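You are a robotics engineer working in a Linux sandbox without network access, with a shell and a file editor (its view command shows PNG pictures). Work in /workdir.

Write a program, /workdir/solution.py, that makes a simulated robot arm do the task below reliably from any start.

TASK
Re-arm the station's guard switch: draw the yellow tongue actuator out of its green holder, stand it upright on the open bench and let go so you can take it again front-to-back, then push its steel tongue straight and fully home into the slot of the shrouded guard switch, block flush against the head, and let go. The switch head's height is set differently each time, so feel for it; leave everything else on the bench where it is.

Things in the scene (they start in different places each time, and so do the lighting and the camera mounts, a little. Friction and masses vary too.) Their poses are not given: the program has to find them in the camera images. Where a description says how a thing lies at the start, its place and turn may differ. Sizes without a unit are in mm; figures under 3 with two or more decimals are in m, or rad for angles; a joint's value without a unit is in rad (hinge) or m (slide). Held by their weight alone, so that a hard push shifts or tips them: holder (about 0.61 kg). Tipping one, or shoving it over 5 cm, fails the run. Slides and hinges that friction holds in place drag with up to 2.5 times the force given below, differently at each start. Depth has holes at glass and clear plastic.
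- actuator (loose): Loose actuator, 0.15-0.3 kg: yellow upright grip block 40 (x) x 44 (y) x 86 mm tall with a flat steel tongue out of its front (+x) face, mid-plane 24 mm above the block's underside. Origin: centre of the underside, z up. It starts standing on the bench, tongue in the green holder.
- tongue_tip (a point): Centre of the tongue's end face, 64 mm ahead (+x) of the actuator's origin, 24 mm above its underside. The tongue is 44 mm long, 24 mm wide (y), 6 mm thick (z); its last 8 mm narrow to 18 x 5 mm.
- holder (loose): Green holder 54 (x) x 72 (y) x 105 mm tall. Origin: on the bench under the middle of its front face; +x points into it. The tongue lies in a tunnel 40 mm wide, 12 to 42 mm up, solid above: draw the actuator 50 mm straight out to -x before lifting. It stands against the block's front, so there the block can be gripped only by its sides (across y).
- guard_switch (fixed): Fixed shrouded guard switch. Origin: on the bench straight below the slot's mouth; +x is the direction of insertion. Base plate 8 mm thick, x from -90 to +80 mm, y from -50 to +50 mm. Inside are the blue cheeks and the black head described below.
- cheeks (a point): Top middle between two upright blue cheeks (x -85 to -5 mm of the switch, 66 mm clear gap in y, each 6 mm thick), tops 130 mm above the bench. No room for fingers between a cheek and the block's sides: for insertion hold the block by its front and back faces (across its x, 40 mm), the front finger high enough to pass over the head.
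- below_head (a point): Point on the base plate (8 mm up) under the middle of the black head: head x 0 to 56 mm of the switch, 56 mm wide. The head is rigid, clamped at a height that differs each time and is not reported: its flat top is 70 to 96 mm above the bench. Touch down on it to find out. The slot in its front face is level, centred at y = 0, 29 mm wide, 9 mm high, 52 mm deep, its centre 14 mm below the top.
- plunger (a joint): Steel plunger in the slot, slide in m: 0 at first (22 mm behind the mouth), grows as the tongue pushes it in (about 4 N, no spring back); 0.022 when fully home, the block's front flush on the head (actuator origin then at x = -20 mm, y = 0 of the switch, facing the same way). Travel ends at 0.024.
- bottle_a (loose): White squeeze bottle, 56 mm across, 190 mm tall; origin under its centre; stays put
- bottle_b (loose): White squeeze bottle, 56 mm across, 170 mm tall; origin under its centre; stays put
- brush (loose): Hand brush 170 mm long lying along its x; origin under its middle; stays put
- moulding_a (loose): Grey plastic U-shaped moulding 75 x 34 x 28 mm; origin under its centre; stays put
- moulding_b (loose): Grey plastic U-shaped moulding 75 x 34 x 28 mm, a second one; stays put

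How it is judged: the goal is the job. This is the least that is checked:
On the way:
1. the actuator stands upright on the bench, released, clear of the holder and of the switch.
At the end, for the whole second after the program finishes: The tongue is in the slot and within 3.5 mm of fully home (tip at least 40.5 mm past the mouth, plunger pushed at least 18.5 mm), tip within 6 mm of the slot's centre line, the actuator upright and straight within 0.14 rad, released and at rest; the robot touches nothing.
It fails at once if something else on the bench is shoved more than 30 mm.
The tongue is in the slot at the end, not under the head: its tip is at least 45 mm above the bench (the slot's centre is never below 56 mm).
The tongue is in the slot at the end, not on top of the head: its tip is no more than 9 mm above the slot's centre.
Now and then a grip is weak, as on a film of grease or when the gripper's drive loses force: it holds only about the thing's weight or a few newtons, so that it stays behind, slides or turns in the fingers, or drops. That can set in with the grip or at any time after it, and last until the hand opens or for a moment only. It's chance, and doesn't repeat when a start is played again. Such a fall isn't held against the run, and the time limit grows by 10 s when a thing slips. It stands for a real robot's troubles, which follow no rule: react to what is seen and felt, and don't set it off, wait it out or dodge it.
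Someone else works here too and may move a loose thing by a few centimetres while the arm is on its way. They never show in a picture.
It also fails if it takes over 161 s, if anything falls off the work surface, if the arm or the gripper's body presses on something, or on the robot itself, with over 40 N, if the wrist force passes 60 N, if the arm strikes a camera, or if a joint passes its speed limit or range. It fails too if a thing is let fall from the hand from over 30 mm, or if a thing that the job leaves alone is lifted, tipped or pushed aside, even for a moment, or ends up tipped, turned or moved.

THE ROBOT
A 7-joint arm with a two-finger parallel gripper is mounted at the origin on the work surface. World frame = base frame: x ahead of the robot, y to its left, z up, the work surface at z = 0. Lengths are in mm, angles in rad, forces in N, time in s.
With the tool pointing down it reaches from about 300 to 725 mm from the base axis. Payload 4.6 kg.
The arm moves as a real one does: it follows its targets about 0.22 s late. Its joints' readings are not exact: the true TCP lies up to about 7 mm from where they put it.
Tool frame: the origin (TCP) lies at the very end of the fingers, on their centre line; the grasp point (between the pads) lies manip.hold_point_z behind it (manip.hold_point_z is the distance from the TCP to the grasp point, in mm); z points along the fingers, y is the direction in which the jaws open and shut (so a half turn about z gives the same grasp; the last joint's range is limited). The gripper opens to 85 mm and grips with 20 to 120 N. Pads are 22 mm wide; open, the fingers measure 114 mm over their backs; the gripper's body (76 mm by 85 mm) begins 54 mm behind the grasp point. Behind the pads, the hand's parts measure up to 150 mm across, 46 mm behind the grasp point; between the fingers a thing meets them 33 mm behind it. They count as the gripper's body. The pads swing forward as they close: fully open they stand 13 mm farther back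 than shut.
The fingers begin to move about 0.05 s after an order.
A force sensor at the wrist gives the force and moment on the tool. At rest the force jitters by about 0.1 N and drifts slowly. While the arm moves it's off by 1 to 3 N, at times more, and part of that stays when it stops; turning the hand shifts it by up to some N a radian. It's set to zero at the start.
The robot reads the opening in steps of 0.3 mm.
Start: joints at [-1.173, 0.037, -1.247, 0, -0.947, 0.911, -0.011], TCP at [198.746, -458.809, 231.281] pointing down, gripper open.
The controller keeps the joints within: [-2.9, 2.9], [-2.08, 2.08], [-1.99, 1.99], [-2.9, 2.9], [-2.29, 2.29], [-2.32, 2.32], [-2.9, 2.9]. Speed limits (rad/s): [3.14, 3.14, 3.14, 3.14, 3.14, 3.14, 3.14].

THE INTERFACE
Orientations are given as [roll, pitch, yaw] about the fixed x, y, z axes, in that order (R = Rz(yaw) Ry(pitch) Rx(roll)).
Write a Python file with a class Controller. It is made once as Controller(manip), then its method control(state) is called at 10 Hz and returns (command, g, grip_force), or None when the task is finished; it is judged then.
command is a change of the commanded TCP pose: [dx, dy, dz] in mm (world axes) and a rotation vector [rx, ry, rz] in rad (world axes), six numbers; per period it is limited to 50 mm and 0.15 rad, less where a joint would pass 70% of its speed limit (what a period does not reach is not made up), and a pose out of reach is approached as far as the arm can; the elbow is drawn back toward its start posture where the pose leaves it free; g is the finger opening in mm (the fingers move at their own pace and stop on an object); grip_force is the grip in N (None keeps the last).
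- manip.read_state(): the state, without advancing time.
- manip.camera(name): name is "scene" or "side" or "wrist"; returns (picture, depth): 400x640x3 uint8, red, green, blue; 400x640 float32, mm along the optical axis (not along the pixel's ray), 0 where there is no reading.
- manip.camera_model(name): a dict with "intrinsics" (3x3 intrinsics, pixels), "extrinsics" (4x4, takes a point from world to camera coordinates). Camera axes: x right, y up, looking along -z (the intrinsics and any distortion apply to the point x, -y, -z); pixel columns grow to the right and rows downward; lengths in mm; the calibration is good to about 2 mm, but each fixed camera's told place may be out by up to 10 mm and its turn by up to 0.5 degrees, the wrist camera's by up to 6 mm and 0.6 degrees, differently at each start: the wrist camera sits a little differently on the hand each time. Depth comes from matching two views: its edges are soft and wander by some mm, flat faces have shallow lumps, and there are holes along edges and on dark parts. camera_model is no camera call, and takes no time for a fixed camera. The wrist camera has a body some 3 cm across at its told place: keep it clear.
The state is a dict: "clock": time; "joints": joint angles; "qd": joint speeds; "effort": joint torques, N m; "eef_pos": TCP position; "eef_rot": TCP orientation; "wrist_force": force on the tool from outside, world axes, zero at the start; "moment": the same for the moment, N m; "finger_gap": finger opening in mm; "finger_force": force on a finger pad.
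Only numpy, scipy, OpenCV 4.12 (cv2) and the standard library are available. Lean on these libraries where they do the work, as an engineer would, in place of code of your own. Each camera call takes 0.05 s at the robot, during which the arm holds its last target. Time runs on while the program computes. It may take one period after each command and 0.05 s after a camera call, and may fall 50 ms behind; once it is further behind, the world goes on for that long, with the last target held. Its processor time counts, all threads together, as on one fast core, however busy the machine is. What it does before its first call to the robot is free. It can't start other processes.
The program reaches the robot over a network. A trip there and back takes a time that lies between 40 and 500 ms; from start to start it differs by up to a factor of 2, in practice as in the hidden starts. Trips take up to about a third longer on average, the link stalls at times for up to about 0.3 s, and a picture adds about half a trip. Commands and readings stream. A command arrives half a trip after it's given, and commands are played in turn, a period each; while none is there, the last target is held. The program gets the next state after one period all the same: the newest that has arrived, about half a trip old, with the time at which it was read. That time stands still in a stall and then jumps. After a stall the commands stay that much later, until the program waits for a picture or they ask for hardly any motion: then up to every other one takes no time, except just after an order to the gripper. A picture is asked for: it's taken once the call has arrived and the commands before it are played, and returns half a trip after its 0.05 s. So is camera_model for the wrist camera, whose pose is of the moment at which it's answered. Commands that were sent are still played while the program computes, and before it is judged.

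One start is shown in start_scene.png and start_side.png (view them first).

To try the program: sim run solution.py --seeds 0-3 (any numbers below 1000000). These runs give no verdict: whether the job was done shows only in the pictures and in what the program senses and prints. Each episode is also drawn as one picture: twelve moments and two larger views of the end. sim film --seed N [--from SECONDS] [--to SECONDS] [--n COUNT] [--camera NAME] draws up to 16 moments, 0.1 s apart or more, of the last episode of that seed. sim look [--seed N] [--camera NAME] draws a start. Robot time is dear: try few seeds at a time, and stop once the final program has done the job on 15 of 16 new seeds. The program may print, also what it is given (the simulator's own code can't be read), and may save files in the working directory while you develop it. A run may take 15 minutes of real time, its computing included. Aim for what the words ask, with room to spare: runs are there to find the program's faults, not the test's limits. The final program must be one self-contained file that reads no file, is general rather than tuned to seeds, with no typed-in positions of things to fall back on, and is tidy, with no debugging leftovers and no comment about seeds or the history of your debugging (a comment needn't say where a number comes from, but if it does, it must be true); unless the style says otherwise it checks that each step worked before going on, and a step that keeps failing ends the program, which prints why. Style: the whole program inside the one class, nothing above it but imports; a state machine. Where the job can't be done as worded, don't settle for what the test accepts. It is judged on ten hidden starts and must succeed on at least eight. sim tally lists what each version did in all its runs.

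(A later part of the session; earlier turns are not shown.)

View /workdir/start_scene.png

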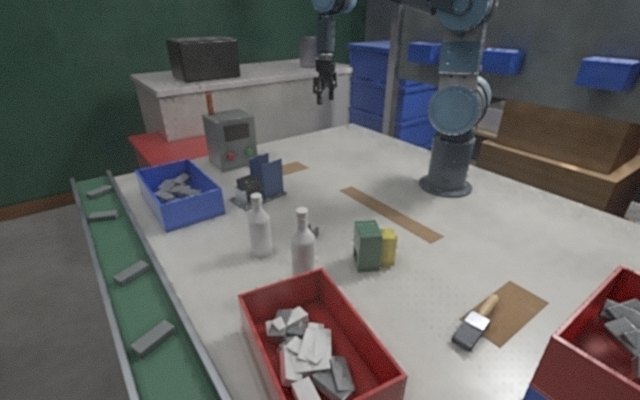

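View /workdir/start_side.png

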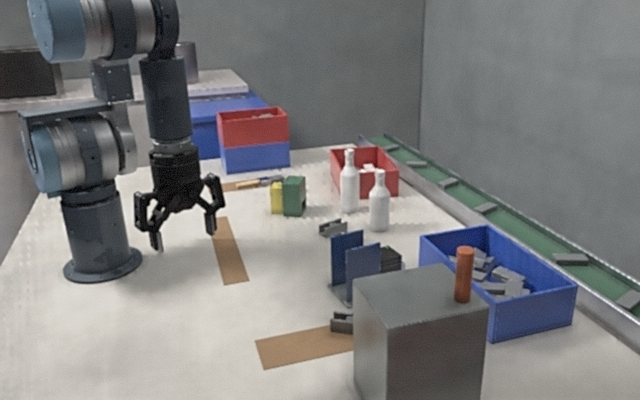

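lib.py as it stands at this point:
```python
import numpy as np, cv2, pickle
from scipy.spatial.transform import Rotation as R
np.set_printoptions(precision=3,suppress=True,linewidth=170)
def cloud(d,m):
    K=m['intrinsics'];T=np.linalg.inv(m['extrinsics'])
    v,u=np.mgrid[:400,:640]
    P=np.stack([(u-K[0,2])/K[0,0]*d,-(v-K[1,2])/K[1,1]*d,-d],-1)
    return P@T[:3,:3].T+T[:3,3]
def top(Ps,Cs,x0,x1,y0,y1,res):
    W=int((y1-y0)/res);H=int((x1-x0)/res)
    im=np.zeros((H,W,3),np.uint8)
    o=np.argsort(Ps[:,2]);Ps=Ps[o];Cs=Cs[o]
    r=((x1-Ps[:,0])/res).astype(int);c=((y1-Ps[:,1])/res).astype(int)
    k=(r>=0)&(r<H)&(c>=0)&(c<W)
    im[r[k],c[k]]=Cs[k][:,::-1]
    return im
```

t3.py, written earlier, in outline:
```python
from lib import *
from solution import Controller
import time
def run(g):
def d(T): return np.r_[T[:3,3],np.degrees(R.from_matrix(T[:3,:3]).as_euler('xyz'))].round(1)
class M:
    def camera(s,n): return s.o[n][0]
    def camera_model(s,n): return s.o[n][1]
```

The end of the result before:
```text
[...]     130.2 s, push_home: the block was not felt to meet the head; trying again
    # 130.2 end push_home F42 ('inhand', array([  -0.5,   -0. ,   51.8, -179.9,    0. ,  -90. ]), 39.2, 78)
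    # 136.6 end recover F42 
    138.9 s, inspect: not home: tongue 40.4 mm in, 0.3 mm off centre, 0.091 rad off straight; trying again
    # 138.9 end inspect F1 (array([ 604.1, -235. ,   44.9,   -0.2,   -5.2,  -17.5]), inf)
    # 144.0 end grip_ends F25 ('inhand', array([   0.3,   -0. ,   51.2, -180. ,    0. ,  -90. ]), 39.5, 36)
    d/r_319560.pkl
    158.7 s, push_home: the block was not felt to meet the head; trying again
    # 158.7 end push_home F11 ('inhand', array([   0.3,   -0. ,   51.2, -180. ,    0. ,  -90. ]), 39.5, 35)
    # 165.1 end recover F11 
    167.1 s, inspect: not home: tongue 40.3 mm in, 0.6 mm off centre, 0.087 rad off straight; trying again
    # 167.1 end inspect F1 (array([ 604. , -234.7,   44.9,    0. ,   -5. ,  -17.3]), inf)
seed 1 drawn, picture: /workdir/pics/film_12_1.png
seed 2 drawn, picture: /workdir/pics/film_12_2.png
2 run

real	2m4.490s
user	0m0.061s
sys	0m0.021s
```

```bash
cd /workdir; cat > lg.py <<'E'
from lib import *
import sys
log,sh,S=pickle.load(open(f'd/r{sys.argv[1]}.pkl','rb'));a,b,k=float(sys.argv[2]),float(sys.argv[3]),int(sys.argv[4])
for st,T,g,n,ih in [l for l in log if a<=l[0]['clock']<=b][::k]:
    r=S[:3,:3].T
    print(f"{st['clock']:.1f} {n} cmd",(r@(T[:3,3]-S[:3,3])).round(1),'at',(r@(st['eef_pos']-S[:3,3])).round(1),'F',(r@st['wrist_force']).round(1),'M',(r@st['moment']).round(2),f"g {g:.0f} {st['finger_gap']:.1f} {st['finger_force']:.0f}")
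E
cat > sh.py <<'E'
from lib import *
import sys
log,sh,S=pickle.load(open(f'd/r{sys.argv[1]}.pkl','rb'));a,b=float(sys.argv[2]),float(sys.argv[3])
ims=[cv2.putText(s['pic'][0][...,::-1].copy(),f"{s['st']['clock']:.1f} {s['state']}",(5,20),0,.7,(0,0,255),2) for s in sh if a<=s['st']['clock']<=b][:9]
ims+=[ims[0]*0]*(-len(ims)%3)
cv2.imwrite('m1.png',np.vstack([np.hstack(ims[i:i+3]) for i in range(0,len(ims),3)]))
E
python3 lg.py 2 49.5 55 2; python3 lg.py 2 61 64 2;  python3 lg.py 2 67 103 6; echo;python3 lg.py 2 110 131 8; echo; python3 lg.py 1 48 55.6 2;  python3 lg.py 1 86 117 10; python3 sh.py 2 25 110
```

View /workdir/m1.png

```text
49.6 grip_ends cmd [-195.1   -0.8  101.4] at [-195.2   -1.5  113.2] F [-0.3 -0.5 -0. ] M [ 0.02 -0.01  0.  ] g 72 72.1 0
49.8 grip_ends cmd [-195.     0.    92.8] at [-195.2   -1.5  113.2] F [-0.2 -0.5  0.2] M [ 0.02 -0.01  0.01] g 72 72.1 0
50.0 grip_ends cmd [-195.     0.    88.5] at [-195.2   -1.5  113.2] F [-0.3 -0.7  0.1] M [ 0.03 -0.01  0.01] g 72 72.1 0
50.2 grip_ends cmd [-195.     0.    77.3] at [-195.4   -1.5  111.9] F [ 0.  -0.7  0. ] M [ 0.01 -0.02  0.01] g 72 72.1 0
50.4 grip_ends cmd [-195.     0.    63.4] at [-195.3   -0.7  104.2] F [-0.6 -0.6  0.3] M [ 0.01 -0.01  0.01] g 72 72.1 0
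50.6 grip_ends cmd [-195.     0.    52.1] at [-195.2   -0.1   97.3] F [-0.5 -0.9 -0. ] M [0.02 0.01 0.01] g 72 72.1 0
50.8 grip_ends cmd [-195.     0.    47.8] at [-194.8   -0.1   91.7] F [-0.5 -0.5 -0.1] M [ 0.02 -0.    0.01] g 72 72.1 0
51.0 grip_ends cmd [-195.     0.    47.8] at [-194.9   -0.    80.7] F [-0.3 -1.1  0.1] M [ 0.01 -0.01  0.01] g 46 72.1 0
51.2 grip_ends cmd [-195.     0.    47.8] at [-195.     0.    67.6] F [-0.4 -0.6 -0.2] M [ 0.02 -0.    0.01] g 41 72.1 0
51.4 grip_ends cmd [-195.     0.    47.8] at [-195.1    0.    56.9] F [ 0.1 -0.7 -0.1] M [0.01 0.01 0.01] g 36 72.1 0
51.6 grip_ends cmd [-195.     0.    47.8] at [-195.1    0.    52.2] F [-0.4 -0.6  0. ] M [ 0.02 -0.    0.01] g 0 51.5 0
51.8 grip_ends cmd [-195.     0.    47.8] at [-195.     0.    51.3] F [-0.5 -0.7  0.3] M [ 0.01 -0.    0.01] g 0 41.4 0
52.0 grip_ends cmd [-195.     0.    47.8] at [-194.8   -0.    51.4] F [-5.8 -0.1 22.1] M [0.13 1.02 0.03] g 0 39.2 78
52.2 present cmd [-195.     0.    49.3] at [-194.8   -0.    51.4] F [ 1.5 -0.7  5.9] M [-0.   -0.21  0.03] g 0 39.2 81
52.4 present cmd [-195.     0.    50.8] at [-194.8   -0.    51.2] F [-0.7 -0.8  2.2] M [ 0.01 -0.01  0.02] g 0 39.8 20
52.6 present cmd [-195.     0.    54.5] at [-194.8    0.    51.1] F [-0.6 -0.5  2.1] M [ 0.02 -0.02  0.02] g 0 39.8 20
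52.8 present cmd [-195.    -0.    60.4] at [-194.8   -0.    51.1] F [-6.7  0.2 30.8] M [0.08 0.55 0.02] g 0 39.2 78
53.0 present cmd [-195.    -0.    61.4] at [-195.5    0.1   51.4] F [-0.6 -0.5 -2.2] M [0.03 0.02 0.02] g 0 39.2 80
53.2 present cmd [-195.    -0.    61.4] at [-195.3    0.    53.6] F [-0.3 -0.6 -2.2] M [0.01 0.01 0.01] g 0 39.2 80
53.4 present cmd [-195.    -0.    61.4] at [-195.1    0.    57.8] F [-0.5 -1.  -2.3] M [ 0.02  0.   -0.  ] g 0 39.2 80
53.6 present cmd [-195.    -0.    61.4] at [-195.     0.    62.7] F [-0.4 -0.7 -2.5] M [ 0.   -0.01  0.01] g 0 39.2 80
53.8 present cmd [-195.    -0.    61.4] at [-195.1    0.    64.3] F [-0.2 -0.5 -2.3] M [ 0.01 -0.01  0.01] g 0 39.2 80
54.8 present cmd [-190.8    0.    61.3] at [-195.1    0.    64.6] F [-0.4 -0.6 -2.2] M [ 0.03 -0.    0.  ] g 0 39.2 80
55.0 present cmd [-178.6    0.    61.3] at [-195.1    0.    64.6] F [-0.4 -0.7 -2.2] M [0.02 0.   0.01] g 0 39.2 80
61.1 feel_head cmd [-52.   -0.  114.8] at [-51.6  -0.1 119.5] F [-0.6 -0.7 -2.3] M [0.02 0.   0.01] g 0 39.2 80
61.3 feel_head cmd [-52.   -0.  114.6] at [-51.7  -0.1 119.1] F [-0.6 -0.5 -2.4] M [0.02 0.   0.01] g 0 39.2 80
61.5 feel_head cmd [-52.   -0.  114.4] at [-51.7  -0.1 119. ] F [-0.3 -0.7 -2.2] M [0.01 0.   0.01] g 0 39.2 80
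61.7 feel_head cmd [-52.   -0.  114.1] at [-51.6  -0.1 119. ] F [-0.5 -0.9 -2.4] M [0.   0.01 0.  ] g 0 39.2 80
61.9 feel_head cmd [-52.   -0.  113.9] at [-51.6  -0.1 118.9] F [-0.7 -0.5 -2.3] M [ 0.01  0.   -0.01] g 0 39.2 80
62.1 feel_head cmd [-52.   -0.  113.7] at [-51.8  -0.1 118.6] F [-0.4 -0.7 -2.2] M [ 0.02 -0.    0.01] g 0 39.2 80
62.3 feel_head cmd [-52.   -0.  113.4] at [-51.8  -0.1 118.4] F [-0.2 -0.5 -2.2] M [0.02 0.01 0.02] g 0 39.2 80
62.5 feel_head cmd [-52.   -0.  113.2] at [-51.8  -0.1 118.1] F [-0.4 -0.5 -2.2] M [0.03 0.02 0.01] g 0 39.2 80
62.7 feel_head cmd [-52.  -0. 113.] at [-51.8  -0.1 117.9] F [-0.4 -0.8 -2.3] M [0.01 0.01 0.01] g 0 39.2 80
62.9 feel_head cmd [-52.   -0.  112.7] at [-51.8  -0.1 117.8] F [-0.8 -0.6 -0.4] M [ 0.05 -0.02  0.03] g 0 39.2 80
63.1 feel_head cmd [-52.   -0.  113.7] at [-51.7  -0.1 117.7] F [-1.9 -0.6  3.7] M [ 0.03 -0.    0.01] g 0 39.2 81
63.3 feel_head cmd [-52.  -0. 116.] at [-51.6  -0.1 117.6] F [-2.8 -0.5  7.2] M [0.04 0.02 0.01] g 0 39.2 81
63.5 feel_head cmd [-52.8  -0.  116.5] at [-51.5  -0.1 117.6] F [-3.4 -0.5  9.6] M [0.04 0.04 0.01] g 0 39.2 82
63.7 feel_head cmd [-58.6  -0.  116.5] at [-51.5  -0.1 117.6] F [-3.4 -0.8 10.5] M [0.05 0.03 0.02] g 0 39.2 82
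63.9 feel_head cmd [-65.8  -0.  116.5] at [-51.5  -0.1 117.6] F [-0.9 -0.7  5.7] M [ 0.04 -0.27  0.01] g 0 39.2 81
67.1 enter cmd [-65.5   0.   96.7] at [-68.8  -0.1 100.6] F [-0.3 -0.6 -2.1] M [ 0.02 -0.    0.01] g 0 39.2 80
67.7 enter cmd [-65.5   0.   96.7] at [-65.8   0.  100.5] F [-0.6 -0.8 -2.2] M [ 0.01 -0.01  0.01] g 0 39.2 80
68.3 enter cmd [-64.    0.   96.7] at [-65.5   0.  100.6] F [-0.5 -0.7 -2. ] M [ 0.01  0.01 -0.01] g 0 39.2 80
68.9 enter cmd [-62.9   0.   96.7] at [-64.6  -0.  100.6] F [-0.4 -0.4 -2.3] M [0.02 0.01 0.02] g 0 39.2 80
69.5 enter cmd [-61.8   0.   96.7] at [-63.5  -0.1 100.6] F [-0.5 -0.6 -2.2] M [0.01 0.   0.01] g 0 39.2 80
70.1 enter cmd [-60.6   0.   96.7] at [-62.2  -0.1 100.6] F [-0.7 -0.9 -2.2] M [0.02 0.01 0.01] g 0 39.2 80
70.7 enter cmd [-59.5   0.   96.7] at [-61.    0.1 100.6] F [-0.3 -0.7 -2. ] M [0.01 0.   0.01] g 0 39.2 80
71.3 push_home cmd [-59.5   0.   96.7] at [-59.8   0.1 100.6] F [-0.5 -0.5 -2.3] M [0.01 0.01 0.01] g 0 39.2 80
71.9 push_home cmd [-53.5   0.   96.7] at [-59.6   0.1 100.6] F [-0.4 -0.5 -2.1] M [ 0.02 -0.01  0.01] g 0 39.2 80
72.5 push_home cmd [-49.5   0.   96.7] at [-55.6   0.1 100.6] F [-0.3 -0.5 -2.1] M [0.   0.01 0.01] g 0 39.2 80
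73.1 push_home cmd [-45.3   0.   96.7] at [-51.5   0.1 100.6] F [-0.4 -0.7 -2.2] M [0.01 0.02 0.01] g 0 39.2 80
73.7 push_home cmd [-40.7   0.   96.7] at [-46.9   0.1 100.7] F [-0.6 -0.4 -2.2] M [ 0.   -0.    0.01] g 0 39.2 80
74.3 push_home cmd [-36.    0.   96.7] at [-42.1   0.1 100.6] F [-0.7 -0.4 -2. ] M [0.01 0.   0.01] g 0 39.2 80
74.9 push_home cmd [-32.6   0.   96.7] at [-38.8   0.1 100.2] F [-6.9 -0.3 -1.2] M [0.02 1.35 0.04] g 0 39.2 81
75.5 push_home cmd [-29.3   0.   96.7] at [-35.4   0.1 100.3] F [-6.9 -0.5 -1.3] M [0.   1.34 0.04] g 0 39.2 81
76.1 push_home cmd [-25.5   0.   96.7] at [-31.7   0.1 100.2] F [-7.  -0.8 -1. ] M [0.   1.34 0.03] g 0 39.2 81
76.7 push_home cmd [-21.5   0.   96.7] at [-27.7   0.1 100.2] F [-6.8 -0.8 -0.8] M [0.01 1.34 0.03] g 0 39.2 81
77.3 push_home cmd [-21.5   0.   96.7] at [-24.1   0.1 100.2] F [-6.7 -0.6 -1.2] M [0.01 1.33 0.03] g 0 39.2 81
77.9 push_home cmd [-21.5   0.   96.7] at [-22.6   0.1 100.3] F [-6.8 -0.7 -0.9] M [-0.01  1.33  0.04] g 0 39.2 81
78.5 push_home cmd [-21.5   0.   96.7] at [-22.6   0.1 100.2] F [-6.7 -0.6 -1.2] M [0.01 1.34 0.03] g 0 39.2 81
79.1 push_home cmd [-21.5   0.   96.7] at [-22.6   0.1 100.2] F [-6.6 -0.7 -1.3] M [0.01 1.34 0.04] g 0 39.2 81
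79.7 push_home cmd [-21.5   0.   96.7] at [-22.6   0.1 100.2] F [-7.  -0.4 -1.2] M [0.01 1.34 0.03] g 0 39.2 81
80.3 push_home cmd [-21.5   0.   96.7] at [-22.6   0.1 100.2] F [-6.9 -0.5 -1.1] M [-0.    1.36  0.04] g 0 39.2 81
80.9 push_home cmd [-21.5   0.   96.7] at [-22.6   0.1 100.2] F [-6.8 -0.4 -1.3] M [0.   1.35 0.04] g 0 39.2 81
81.5 push_home cmd [-21.5   0.   96.7] at [-22.6   0.1 100.2] F [-6.8 -0.5 -1.4] M [0.01 1.35 0.03] g 0 39.2 81
82.1 push_home cmd [-21.5   0.   96.7] at [-22.6   0.1 100.3] F [-6.7 -0.7 -1.4] M [0.   1.34 0.04] g 0 39.2 81
82.7 push_home cmd [-21.5   0.   96.7] at [-22.6   0.1 100.2] F [-6.5 -0.7 -1.2] M [-0.01  1.35  0.03] g 0 39.2 81
83.3 push_home cmd [-21.5   0.   96.7] at [-22.6   0.1 100.2] F [-6.6 -0.8 -1.4] M [0.   1.35 0.03] g 0 39.2 81
83.9 push_home cmd [-21.5   0.   96.7] at [-22.6   0.1 100.2] F [-6.8 -0.6 -1.5] M [0.01 1.35 0.04] g 0 39.2 81
84.5 push_home cmd [-21.3   0.   96.7] at [-22.6   0.1 100.3] F [-7.  -0.6 -1.2] M [0.02 1.35 0.03] g 0 39.2 81
85.1 push_home cmd [-20.5   0.   96.7] at [-22.6   0.1 100.2] F [-6.7 -0.6 -1.1] M [0.01 1.34 0.03] g 0 39.2 81
85.7 push_home cmd [-19.7   0.   96.7] at [-21.8   0.1 100.2] F [-6.7 -0.5 -1.2] M [0.01 1.33 0.04] g 0 39.2 81
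86.3 push_home cmd [-19.    0.   96.7] at [-21.2   0.1 100.2] F [-7.  -0.5 -1.1] M [-0.    1.32  0.03] g 0 39.2 81
86.9 push_home cmd [-18.3   0.   96.7] at [-20.5   0.1 100.2] F [-6.8 -0.4 -1.2] M [-0.01  1.33  0.03] g 0 39.2 81
87.5 push_home cmd [-17.8   0.   96.7] at [-20.    0.1 100.2] F [-8.1 -0.8 -0.8] M [-0.02  1.61  0.05] g 0 39.2 81
88.1 push_home cmd [-17.8   0.   96.7] at [-19.9   0.1 100. ] F [-10.8  -0.7   0.3] M [-0.03  2.21  0.1 ] g 0 39.2 81
88.7 push_home cmd [-17.7   0.   96.7] at [-19.9   0.1 100. ] F [-11.6  -0.7   0.2] M [-0.02  2.31  0.11] g 0 39.2 81
89.3 push_home cmd [-17.7   0.   96.7] at [-19.9   0.1 100. ] F [-11.8  -0.8   0.5] M [-0.02  2.34  0.11] g 0 39.2 81
89.9 push_home cmd [-17.7   0.   96.7] at [-19.9   0.1 100. ] F [-11.7  -0.7   0.4] M [-0.02  2.34  0.11] g 0 39.2 81
90.5 push_home cmd [-17.7   0.   96.7] at [-19.9   0.1 100. ] F [-11.7  -0.6   0.3] M [-0.02  2.34  0.11] g 0 39.2 81
91.1 push_home cmd [-17.7   0.   96.7] at [-19.9   0.1 100. ] F [-11.9  -0.8   0.4] M [-0.01  2.35  0.11] g 0 39.2 81
91.7 push_home cmd [-17.7   0.   96.7] at [-19.9   0.1 100. ] F [-11.8  -0.7   0.2] M [-0.    2.34  0.11] g 0 39.2 81
92.3 push_home cmd [-17.7   0.   96.7] at [-19.9   0.1 100. ] F [-11.7  -0.7   0.3] M [-0.02  2.34  0.11] g 0 39.2 81
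92.9 push_home cmd [-17.7   0.   96.7] at [-19.9   0.1 100. ] F [-11.6  -0.3   0.2] M [-0.01  2.35  0.11] g 0 39.2 81
93.5 push_home cmd [-17.7   0.   96.7] at [-19.9   0.1 100. ] F [-11.9  -0.8   0.1] M [-0.01  2.33  0.11] g 0 39.2 81
94.1 push_home cmd [-17.7   0.   96.7] at [-19.9   0.1 100. ] F [-11.7  -0.9   0.3] M [-0.02  2.35  0.11] g 0 39.2 81
94.7 push_home cmd [-17.7   0.   96.7] at [-19.9   0.1 100. ] F [-11.8  -0.6   0.5] M [-0.01  2.33  0.12] g 0 39.2 81
95.3 push_home cmd [-17.7   0.   96.7] at [-19.9   0.1 100. ] F [-11.8  -0.7   0.3] M [-0.    2.34  0.12] g 0 39.2 81
95.9 push_home cmd [-17.7   0.   96.7] at [-19.9   0.1 100. ] F [-11.9  -0.6   0.5] M [-0.01  2.34  0.12] g 0 39.2 81
96.5 push_home cmd [-17.7   0.   96.7] at [-19.9   0.1 100. ] F [-11.9  -0.7   0. ] M [-0.02  2.35  0.11] g 0 39.2 81
97.1 recover cmd [-17.7   0.   96.7] at [-19.9   0.1 100. ] F [-11.8  -0.9   0.1] M [-0.02  2.33  0.11] g 0 39.2 81
97.7 recover cmd [-17.7   0.   96.7] at [-19.9   0.1 100. ] F [-11.8  -0.7   0.2] M [-0.02  2.34  0.11] g 0 39.2 81
98.3 recover cmd [-17.7   0.   96.7] at [-19.9   0.1 100. ] F [-11.9  -0.6   0.2] M [-0.02  2.33  0.12] g 0 39.2 81
98.9 recover cmd [-17.7   0.   96.7] at [-19.9   0.1 100. ] F [-11.9  -0.8   0.3] M [-0.01  2.34  0.11] g 0 39.2 81
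99.5 recover cmd [-17.7   0.   96.7] at [-19.9   0.1 100. ] F [-11.7  -0.8   0.1] M [-0.    2.33  0.11] g 0 39.2 81
100.9 recover cmd [-19.8   0.1  95.7] at [-19.9   0.1 100. ] F [-12.   -0.7   0.1] M [-0.01  2.34  0.11] g 40 39.2 81
101.5 recover cmd [-19.8   0.1  95.7] at [-19.8   0.1  99.9] F [-8.6 -1.2 -0.6] M [-0.11  1.66  0.09] g 48 40.0 8
102.1 recover cmd [-19.8   0.1  95.7] at [-17.5   0.1 100.7] F [-0.8 -0.7 -0.4] M [ 0.01  0.04 -0.  ] g 72 47.8 0
102.7 recover cmd [-19.7   0.1 119.9] at [-17.4   0.1 100.8] F [-0.4 -0.5 -0. ] M [ 0.01 -0.    0.01] g 72 72.1 0

110.1 grip_ends cmd [-23.4  -0.3  95.6] at [-23.3  -0.3 105.7] F [-0.7 -0.9 -0.2] M [ 0.02 -0.01  0.  ] g 36 72.1 0
110.9 grip_ends cmd [-23.4  -0.3  95.6] at [-22.8  -0.4 100.8] F [-8.  -0.2 25.2] M [0.12 1.02 0.01] g 0 39.2 77
111.7 grip_ends cmd [-23.4  -0.3  95.6] at [-22.8  -0.4 100.8] F [-7.1 -0.2 20.3] M [0.1  0.96 0.02] g 0 39.2 77
112.5 push_home cmd [-23.4  -0.3  95.6] at [-22.8  -0.4 100.8] F [-6.5 -0.3 19.4] M [0.11 0.93 0.03] g 0 39.2 77
113.3 push_home cmd [-23.4  -0.3  95.6] at [-22.8  -0.4 100.8] F [-6.4 -0.3 19.5] M [0.11 0.94 0.02] g 0 39.2 77
114.1 push_home cmd [-21.5  -0.3  95.6] at [-22.8  -0.4 100.8] F [-6.7 -0.1 19.4] M [0.1  0.91 0.02] g 0 39.2 77
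114.9 push_home cmd [-21.5  -0.3  95.6] at [-22.4  -0.4 100.9] F [-16.5   0.2  29.6] M [0.26 3.04 0.08] g 0 39.2 78
115.7 push_home cmd [-21.5  -0.3  95.6] at [-22.4  -0.4 100.9] F [-17.2   0.4  29.5] M [0.25 3.17 0.09] g 0 39.2 78
116.5 push_home cmd [-21.5  -0.3  95.6] at [-22.4  -0.4 100.9] F [-17.6   0.5  29.8] M [0.26 3.3  0.1 ] g 0 39.2 78
117.3 push_home cmd [-21.5  -0.3  95.6] at [-22.4  -0.4 100.9] F [-18.2   0.5  30.1] M [0.27 3.39 0.08] g 0 39.2 78
118.1 push_home cmd [-20.7  -0.3  95.6] at [-22.4  -0.4 100.9] F [-17.9   0.5  30. ] M [0.27 3.35 0.09] g 0 39.2 77
118.9 push_home cmd [-20.4  -0.3  95.6] at [-22.2  -0.4 100.9] F [-20.3   0.7  33.4] M [0.31 3.92 0.1 ] g 0 39.2 78
119.7 push_home cmd [-20.3  -0.3  95.6] at [-22.2  -0.4 100.9] F [-21.6   0.8  34.6] M [0.34 4.17 0.1 ] g 0 39.2 78
120.5 push_home cmd [-20.3  -0.3  95.6] at [-22.2  -0.4 100.9] F [-22.1   0.9  34.7] M [0.34 4.26 0.1 ] g 0 39.2 78
121.3 push_home cmd [-20.3  -0.3  95.6] at [-22.2  -0.4 100.9] F [-22.2   1.   34.8] M [0.35 4.33 0.1 ] g 0 39.2 78
122.1 push_home cmd [-20.3  -0.3  95.6] at [-22.2  -0.4 100.9] F [-22.1   0.9  35. ] M [0.35 4.23 0.1 ] g 0 39.2 78
122.9 push_home cmd [-20.3  -0.3  95.6] at [-22.2  -0.4 100.9] F [-22.    0.9  35.2] M [0.34 4.24 0.1 ] g 0 39.2 78
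123.7 push_home cmd [-20.3  -0.3  95.6] at [-22.2  -0.4 100.9] F [-22.    0.8  35. ] M [0.33 4.24 0.09] g 0 39.2 78
124.5 push_home cmd [-20.3  -0.3  95.6] at [-22.2  -0.4 100.9] F [-21.9   0.8  35.1] M [0.34 4.23 0.09] g 0 39.2 78
125.3 push_home cmd [-20.3  -0.3  95.6] at [-22.2  -0.4 100.9] F [-21.9   0.8  34.9] M [0.34 4.23 0.09] g 0 39.2 78
126.1 push_home cmd [-20.3  -0.3  95.6] at [-22.2  -0.4 100.9] F [-21.9   0.9  35.2] M [0.35 4.22 0.1 ] g 0 39.2 78
126.9 push_home cmd [-20.3  -0.3  95.6] at [-22.2  -0.4 100.9] F [-21.9   0.8  34.7] M [0.36 4.23 0.1 ] g 0 39.2 78
127.7 push_home cmd [-20.3  -0.3  95.6] at [-22.2  -0.4 100.9] F [-21.9   0.7  35.1] M [0.35 4.23 0.1 ] g 0 39.2 78
128.5 push_home cmd [-20.3  -0.3  95.6] at [-22.2  -0.4 100.9] F [-21.9   0.9  34.8] M [0.35 4.23 0.11] g 0 39.2 78
129.3 push_home cmd [-20.3  -0.3  95.6] at [-22.2  -0.4 100.9] F [-21.8   0.8  35.1] M [0.36 4.23 0.1 ] g 0 39.2 78
130.1 push_home cmd [-20.3  -0.3  95.6] at [-22.2  -0.4 100.9] F [-21.8   0.8  35. ] M [0.34 4.24 0.1 ] g 0 39.2 78
130.9 recover cmd [-20.3  -0.3  95.6] at [-22.2  -0.4 100.9] F [-21.8   0.9  35. ] M [0.34 4.22 0.09] g 0 39.2 78

48.0 grip_ends cmd [-193.6   -1.2   57.1] at [-193.7   -1.3   96.4] F [-2.4  5.4  0.6] M [0.05 0.01 0.07] g 72 72.1 0
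48.2 grip_ends cmd [-193.6   -1.2   48.9] at [-193.5   -1.    89.6] F [-1.8  5.4  0.2] M [0.05 0.02 0.05] g 72 72.1 0
48.4 grip_ends cmd [-193.6   -1.2   47.8] at [-193.5   -1.1   77.7] F [-2.9  5.3  0.3] M [0.05 0.03 0.07] g 46 72.1 0
48.6 grip_ends cmd [-193.6   -1.2   47.8] at [-193.6   -1.2   64.8] F [-2.8  4.8  0. ] M [0.05 0.02 0.07] g 44 72.1 0
48.8 grip_ends cmd [-193.6   -1.2   47.8] at [-193.6   -1.3   55.5] F [-2.7  5.4  0.2] M [0.05 0.   0.06] g 39 72.1 0
49.0 grip_ends cmd [-193.6   -1.2   47.8] at [-193.6   -1.2   52.1] F [-2.6  5.   0.3] M [0.05 0.   0.07] g 34 46.2 0
49.2 grip_ends cmd [-193.6   -1.2   47.8] at [-193.6   -1.2   51.5] F [-3.2  5.1  1.3] M [0.07 0.13 0.07] g 0 41.1 0
49.4 grip_ends cmd [-193.6   -1.2   47.8] at [-193.5   -1.1   51.7] F [-6.7  0.2 23.1] M [-0.9   0.78  0.05] g 0 39.2 77
49.6 present cmd [-193.6   -1.2   49.3] at [-193.5   -1.1   51.7] F [-6.7  0.2 23. ] M [-0.88  0.78  0.05] g 0 39.2 77
49.8 present cmd [-193.6   -1.2   50.8] at [-193.5   -1.1   51.7] F [-7.1  0.4 23.1] M [-0.88  0.77  0.06] g 0 39.2 77
50.0 present cmd [-193.6   -0.8   54.5] at [-193.5   -1.1   51.7] F [-6.7  0.4 22.9] M [-0.87  0.75  0.05] g 0 39.2 77
50.2 present cmd [-193.6   -0.1   60.4] at [-193.5   -1.2   51.8] F [-2.2  5.2 -0.6] M [ 0.04 -0.08  0.07] g 0 39.2 80
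50.4 present cmd [-193.6    0.1   61.4] at [-193.5   -1.2   53.2] F [-2.5  5.  -1.3] M [0.05 0.02 0.07] g 0 39.2 80
50.6 present cmd [-193.6    0.1   61.4] at [-193.5   -0.9   56.7] F [-2.4  4.9 -1.6] M [0.04 0.03 0.07] g 0 39.2 80
50.8 present cmd [-193.6    0.1   61.4] at [-193.5   -0.3   62. ] F [-2.5  5.2 -1.6] M [0.03 0.03 0.07] g 0 39.2 80
51.0 present cmd [-193.6    0.1   61.4] at [-193.5   -0.    64.3] F [-2.5  5.2 -1.5] M [0.03 0.03 0.06] g 0 39.2 80
51.8 present cmd [-188.8   -0.1   61.3] at [-193.6   -0.    64.9] F [-2.9  5.3 -1.6] M [0.03 0.02 0.07] g 0 39.2 80
52.0 present cmd [-175.3   -0.2   61.3] at [-193.6   -0.    64.9] F [-2.7  5.4 -1.7] M [0.02 0.02 0.07] g 0 39.2 80
52.2 present cmd [-155.1   -0.3   61.3] at [-193.6    0.    65. ] F [-2.7  5.2 -1.6] M [0.04 0.02 0.08] g 0 39.2 80
52.4 present cmd [-131.3   -0.5   61.4] at [-190.2    0.    65.2] F [-2.7  5.5 -1.6] M [0.04 0.04 0.08] g 0 39.2 80
52.6 present cmd [-107.5   -0.6   61.4] at [-178.9   -0.1   65. ] F [-3.4  4.9 -1.6] M [0.04 0.05 0.08] g 0 39.0 85
52.8 present cmd [-87.2  -0.8  61.4] at [-160.7   -0.2   65. ] F [-3.   5.2 -1.9] M [0.02 0.03 0.07] g 0 39.0 85
53.0 present cmd [-73.7  -0.9  61.4] at [-138.4   -0.2   65.1] F [-2.7  5.9 -1.3] M [0.05 0.04 0.06] g 0 39.0 85
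53.2 present cmd [-69.   -0.9  61.5] at [-114.9   -0.3   65.1] F [-2.3  4.8 -1.7] M [0.04 0.01 0.07] g 0 39.0 85
53.4 present cmd [-69.   -0.9  66.4] at [-93.9  -0.5  65.1] F [-2.7  5.1 -1.3] M [ 0.05 -0.    0.07] g 0 39.0 85
53.6 present cmd [-69.   -0.9  79.3] at [-78.6  -0.7  65.1] F [-2.7  5.  -1.8] M [0.05 0.01 0.07] g 0 39.0 85
53.8 present cmd [-69.   -0.9  95.3] at [-71.2  -0.8  65.2] F [-2.8  5.3 -1.8] M [0.04 0.01 0.07] g 0 39.0 85
54.0 present cmd [-69.   -0.9 108.2] at [-69.1  -0.5  68.7] F [-2.2  5.8 -1.9] M [0.05 0.01 0.07] g 0 39.0 85
54.2 present cmd [-69.   -0.9 113.2] at [-69.   -0.7  79.3] F [-2.6  5.1 -2.1] M [0.04 0.03 0.06] g 0 39.0 85
54.4 present cmd [-69.   -0.9 113.2] at [-68.9  -0.7  94.1] F [-2.4  4.9 -1.6] M [0.05 0.02 0.08] g 0 39.0 85
54.6 present cmd [-69.   -0.9 113.2] at [-68.9  -0.7 107.5] F [-2.5  5.3 -1.6] M [0.04 0.02 0.05] g 0 39.0 85
54.8 present cmd [-69.   -0.9 113.2] at [-68.9  -0.7 114.7] F [-2.7  5.4 -1.5] M [0.04 0.03 0.07] g 0 39.0 85
55.0 recover cmd [-69.1  -0.9 112.8] at [-69.   -0.8 116.3] F [-2.7  5.4 -1.6] M [0.05 0.03 0.06] g 0 39.0 85
86.0 push_home cmd [-52.5  -0.7 100.2] at [-58.8  -0.7 104. ] F [-3.   5.2 -1.7] M [0.05 0.01 0.06] g 0 38.7 81
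87.0 push_home cmd [-42.8  -0.7 100.2] at [-49.2  -0.8 104. ] F [-2.6  5.  -1.7] M [0.05 0.   0.06] g 0 38.7 81
88.0 push_home cmd [-34.6  -0.7 100.2] at [-41.   -0.9 103.7] F [-11.2   5.4  -0.3] M [0.07 1.83 0.07] g 0 38.7 81
89.0 push_home cmd [-26.7  -0.7 100.2] at [-33.1  -1.  103.6] F [-11.1   4.6  -0.1] M [-0.05  1.82  0.04] g 0 38.7 81
90.0 push_home cmd [-21.5  -0.7 100.2] at [-26.   -1.  103.6] F [-10.9   4.9   0. ] M [-0.1   1.83  0.01] g 0 38.7 81
91.0 push_home cmd [-21.5  -0.7 100.2] at [-23.   -1.  103.6] F [-11.1   4.3  -0.1] M [-0.15  1.84  0.01] g 0 38.7 81
92.0 push_home cmd [-21.5  -0.7 100.2] at [-23.   -1.  103.6] F [-11.    4.2  -0.3] M [-0.19  1.84 -0.01] g 0 38.7 81
93.0 push_home cmd [-21.5  -0.7 100.2] at [-22.9  -1.  103.6] F [-11.1   4.1  -0.5] M [-0.2   1.82 -0.02] g 0 38.7 81
94.0 push_home cmd [-21.5  -0.7 100.2] at [-22.9  -1.  103.6] F [-11.    3.9  -0.7] M [-0.26  1.87 -0.03] g 0 38.7 81
95.0 push_home cmd [-21.5  -0.7 100.2] at [-22.9  -1.  103.6] F [-10.9   3.8  -0.6] M [-0.3   1.86 -0.02] g 0 38.7 81
96.0 push_home cmd [-21.5  -0.7 100.2] at [-22.9  -1.  103.6] F [-11.    3.9  -0.5] M [-0.26  1.85 -0.02] g 0 38.7 81
97.0 push_home cmd [-21.5  -0.7 100.2] at [-22.9  -1.  103.6] F [-10.9   3.9  -0.8] M [-0.26  1.85 -0.02] g 0 38.7 81
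98.0 push_home cmd [-21.5  -0.7 100.2] at [-22.9  -1.  103.6] F [-10.9   3.9  -0.7] M [-0.26  1.84 -0.02] g 0 38.7 81
99.0 push_home cmd [-20.4  -0.7 100.2] at [-22.8  -1.  103.6] F [-10.8   3.9  -0.6] M [-0.25  1.87 -0.03] g 0 38.7 81
100.0 push_home cmd [-19.   -0.7 100.2] at [-21.4  -1.  103.6] F [-10.9   4.5  -0.4] M [-0.09  1.83  0.02] g 0 38.7 81
101.0 push_home cmd [-17.7  -0.7 100.2] at [-20.1  -1.1 103.6] F [-10.9   4.6   0.2] M [-0.12  1.83  0.01] g 0 38.7 81
102.0 push_home cmd [-17.   -0.7 100.2] at [-19.4  -1.  103.5] F [-14.5   5.3   1.1] M [-0.02  2.58  0.  ] g 0 38.7 81
103.0 push_home cmd [-16.9  -0.7 100.2] at [-19.4  -1.  103.4] F [-15.8   5.    1.5] M [-0.02  2.79 -0.03] g 0 38.7 81
104.0 push_home cmd [-16.9  -0.7 100.2] at [-19.4  -1.  103.4] F [-15.8   5.    1.7] M [-0.01  2.84 -0.03] g 0 38.7 81
105.0 push_home cmd [-16.9  -0.7 100.2] at [-19.4  -1.  103.4] F [-15.9   5.3   1.7] M [-0.02  2.84 -0.03] g 0 38.7 81
106.0 push_home cmd [-16.9  -0.7 100.2] at [-19.4  -1.  103.4] F [-16.1   4.9   1.6] M [-0.06  2.93 -0.03] g 0 38.7 81
107.0 push_home cmd [-16.9  -0.7 100.2] at [-19.4  -1.  103.4] F [-16.2   5.2   1.5] M [-0.06  2.95 -0.03] g 0 38.7 81
108.0 push_home cmd [-16.9  -0.7 100.2] at [-19.4  -1.  103.4] F [-16.5   4.8   1.8] M [-0.05  2.94 -0.04] g 0 38.7 81
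109.0 push_home cmd [-16.9  -0.7 100.2] at [-19.4  -1.  103.4] F [-16.2   4.8   1.6] M [-0.05  2.93 -0.03] g 0 38.7 81
110.0 push_home cmd [-16.9  -0.7 100.2] at [-19.4  -1.  103.4] F [-16.5   4.8   1.8] M [-0.05  2.94 -0.03] g 0 38.7 81
111.0 recover cmd [-16.9  -0.7 100.2] at [-19.4  -1.  103.4] F [-16.1   5.1   1.8] M [-0.06  2.94 -0.03] g 0 38.7 81
112.0 recover cmd [-16.9  -0.7 100.2] at [-19.4  -1.  103.4] F [-16.4   5.    1.6] M [-0.06  2.94 -0.05] g 0 38.7 81
113.0 recover cmd [-16.9  -0.7 100.2] at [-19.4  -1.  103.4] F [-16.3   4.9   2. ] M [-0.06  2.93 -0.03] g 0 38.7 81
114.6 recover cmd [-19.4  -1.1  99.3] at [-19.4  -1.  103.4] F [-16.4   4.6   1.8] M [-0.05  2.94 -0.03] g 39 38.7 81
115.6 recover cmd [-19.4  -1.1  99.3] at [-16.8  -0.6 104.1] F [-4.   5.   1.3] M [0.01 0.3  0.06] g 72 45.9 1
116.6 recover cmd [-19.1  -0.9 154.9] at [-16.   -0.  105.9] F [-2.6  5.4 -0.3] M [0.05 0.02 0.06] g 72 72.1 0
```

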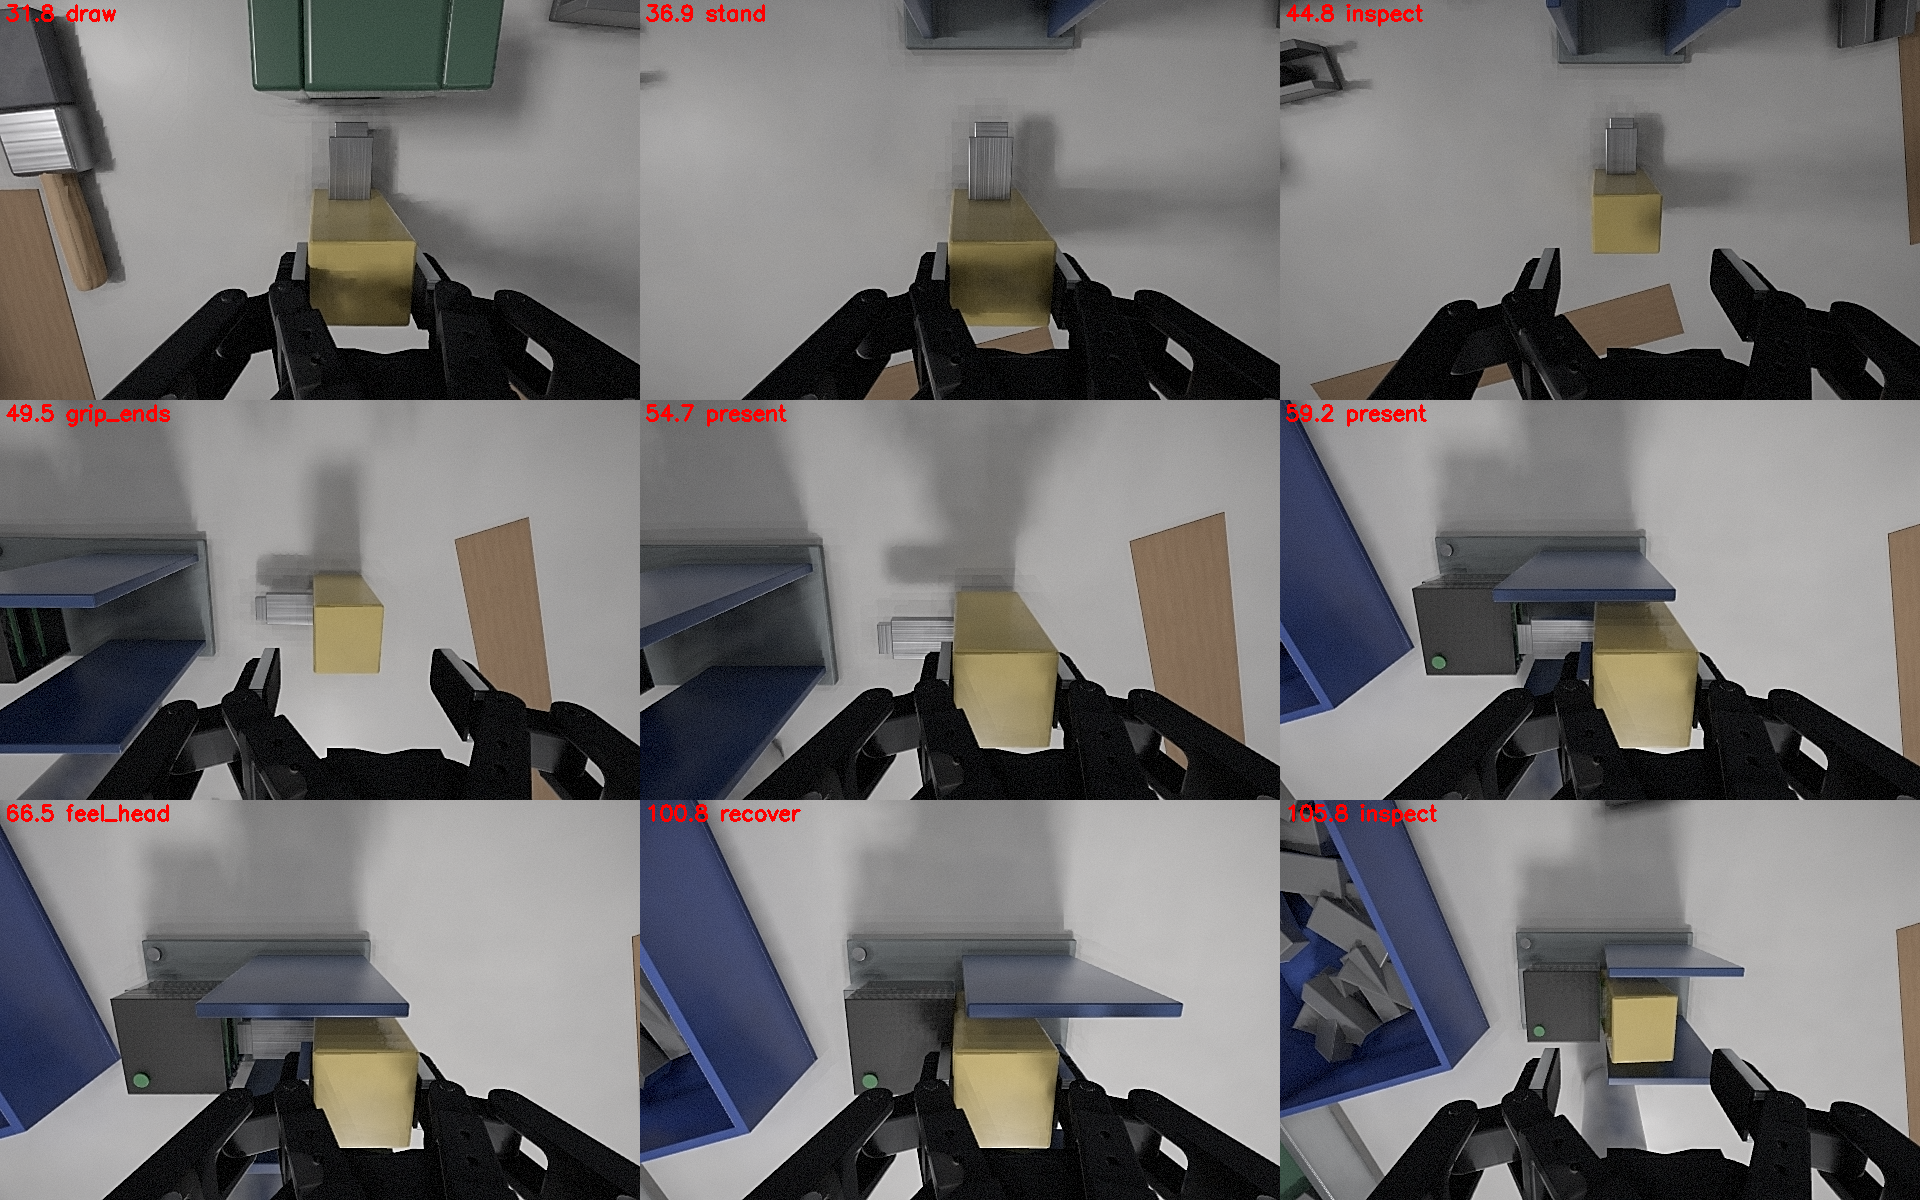

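```bash
cd /workdir; cat > rp.py <<'E'
from t3 import *
import sys
def replay(s):
    m=M();m.o={'wrist':(s['pic'],None),'st':s['st']};c=Controller(m);c.reading=s['st']
    for k,v in s['mem'].items(): setattr(c,k,v)
    c.target=c.tcp();return c
E
cat > t4.py <<'E'
from rp import *
ims=[]
for q,t in ((1,11.5),(2,14.5),(2,49.5),(2,100.8),(1,119.2),(2,105.8),(2,109),(2,167)):
    log,sh,S=pickle.load(open(f'd/r{q}.pkl','rb'));s=min(sh,key=lambda s:abs(s['st']['clock']-t));c=replay(s);v=run(c.look())
    P=c.apply(np.linalg.inv(S),np.vstack([v.points,v.block]));B=c.apply(np.linalg.inv(S),v.block)
    img=np.full((480,480,3),255,np.uint8)
    for x in(-40,0,56): img[:,x*4+220]=(0,0,255)
    for Q,col in((P,0),(B,(0,160,0))):
        Q=Q[(abs(Q[:,1])<18)&(Q[:,0]>-54)&(Q[:,0]<64)&(Q[:,2]>21)&(Q[:,2]<139)];img[(560-Q[:,2]*4).astype(int),(Q[:,0]*4+220).astype(int)]=col
    ims.append(img)
    if t>101:
        run(c.sight_actuator());A=np.linalg.inv(S)@c.actuator;L=c.apply(np.linalg.inv(A),B);top=L[L[:,2]>84.5]
        print(q,s['st']['clock'],c.apply(A,c.TIP),d(A),np.percentile(top[:,0],[.5,99.5]),'cam',(np.linalg.inv(S)@c.target@c.mount)[:3,3])
cv2.imwrite('m1.png',np.vstack([np.hstack(ims[:4]),np.hstack(ims[4:])]))
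E
python3 t4.py
```

View /workdir/m1.png

View /workdir/pics/film_12_1.png

```text
1 119.1583 [44.067 -1.1   69.848] [-17.6  -0.8  40.4   0.1  -4.9  -0.2] [-20.286  16.094] cam [-29.828  70.114 311.983]
2 105.7667 [40.824  0.662 74.729] [-20.7   0.   45.   -0.1  -5.2   0.5] [-16.838  19.928] cam [  0.556 -73.205 309.493]
2 108.1667 [40.612 -0.314 74.304] [-21.1   0.1  44.9   0.1  -4.9  -0.4] [-17.031  19.999] cam [ -5.249 -72.554 300.716]
2 141.2667 [40.845  0.442 75.081] [-20.5   0.2  45.    0.   -5.6   0.2] [-16.398  20.553] cam [ -5.569 -72.837 300.654]
```

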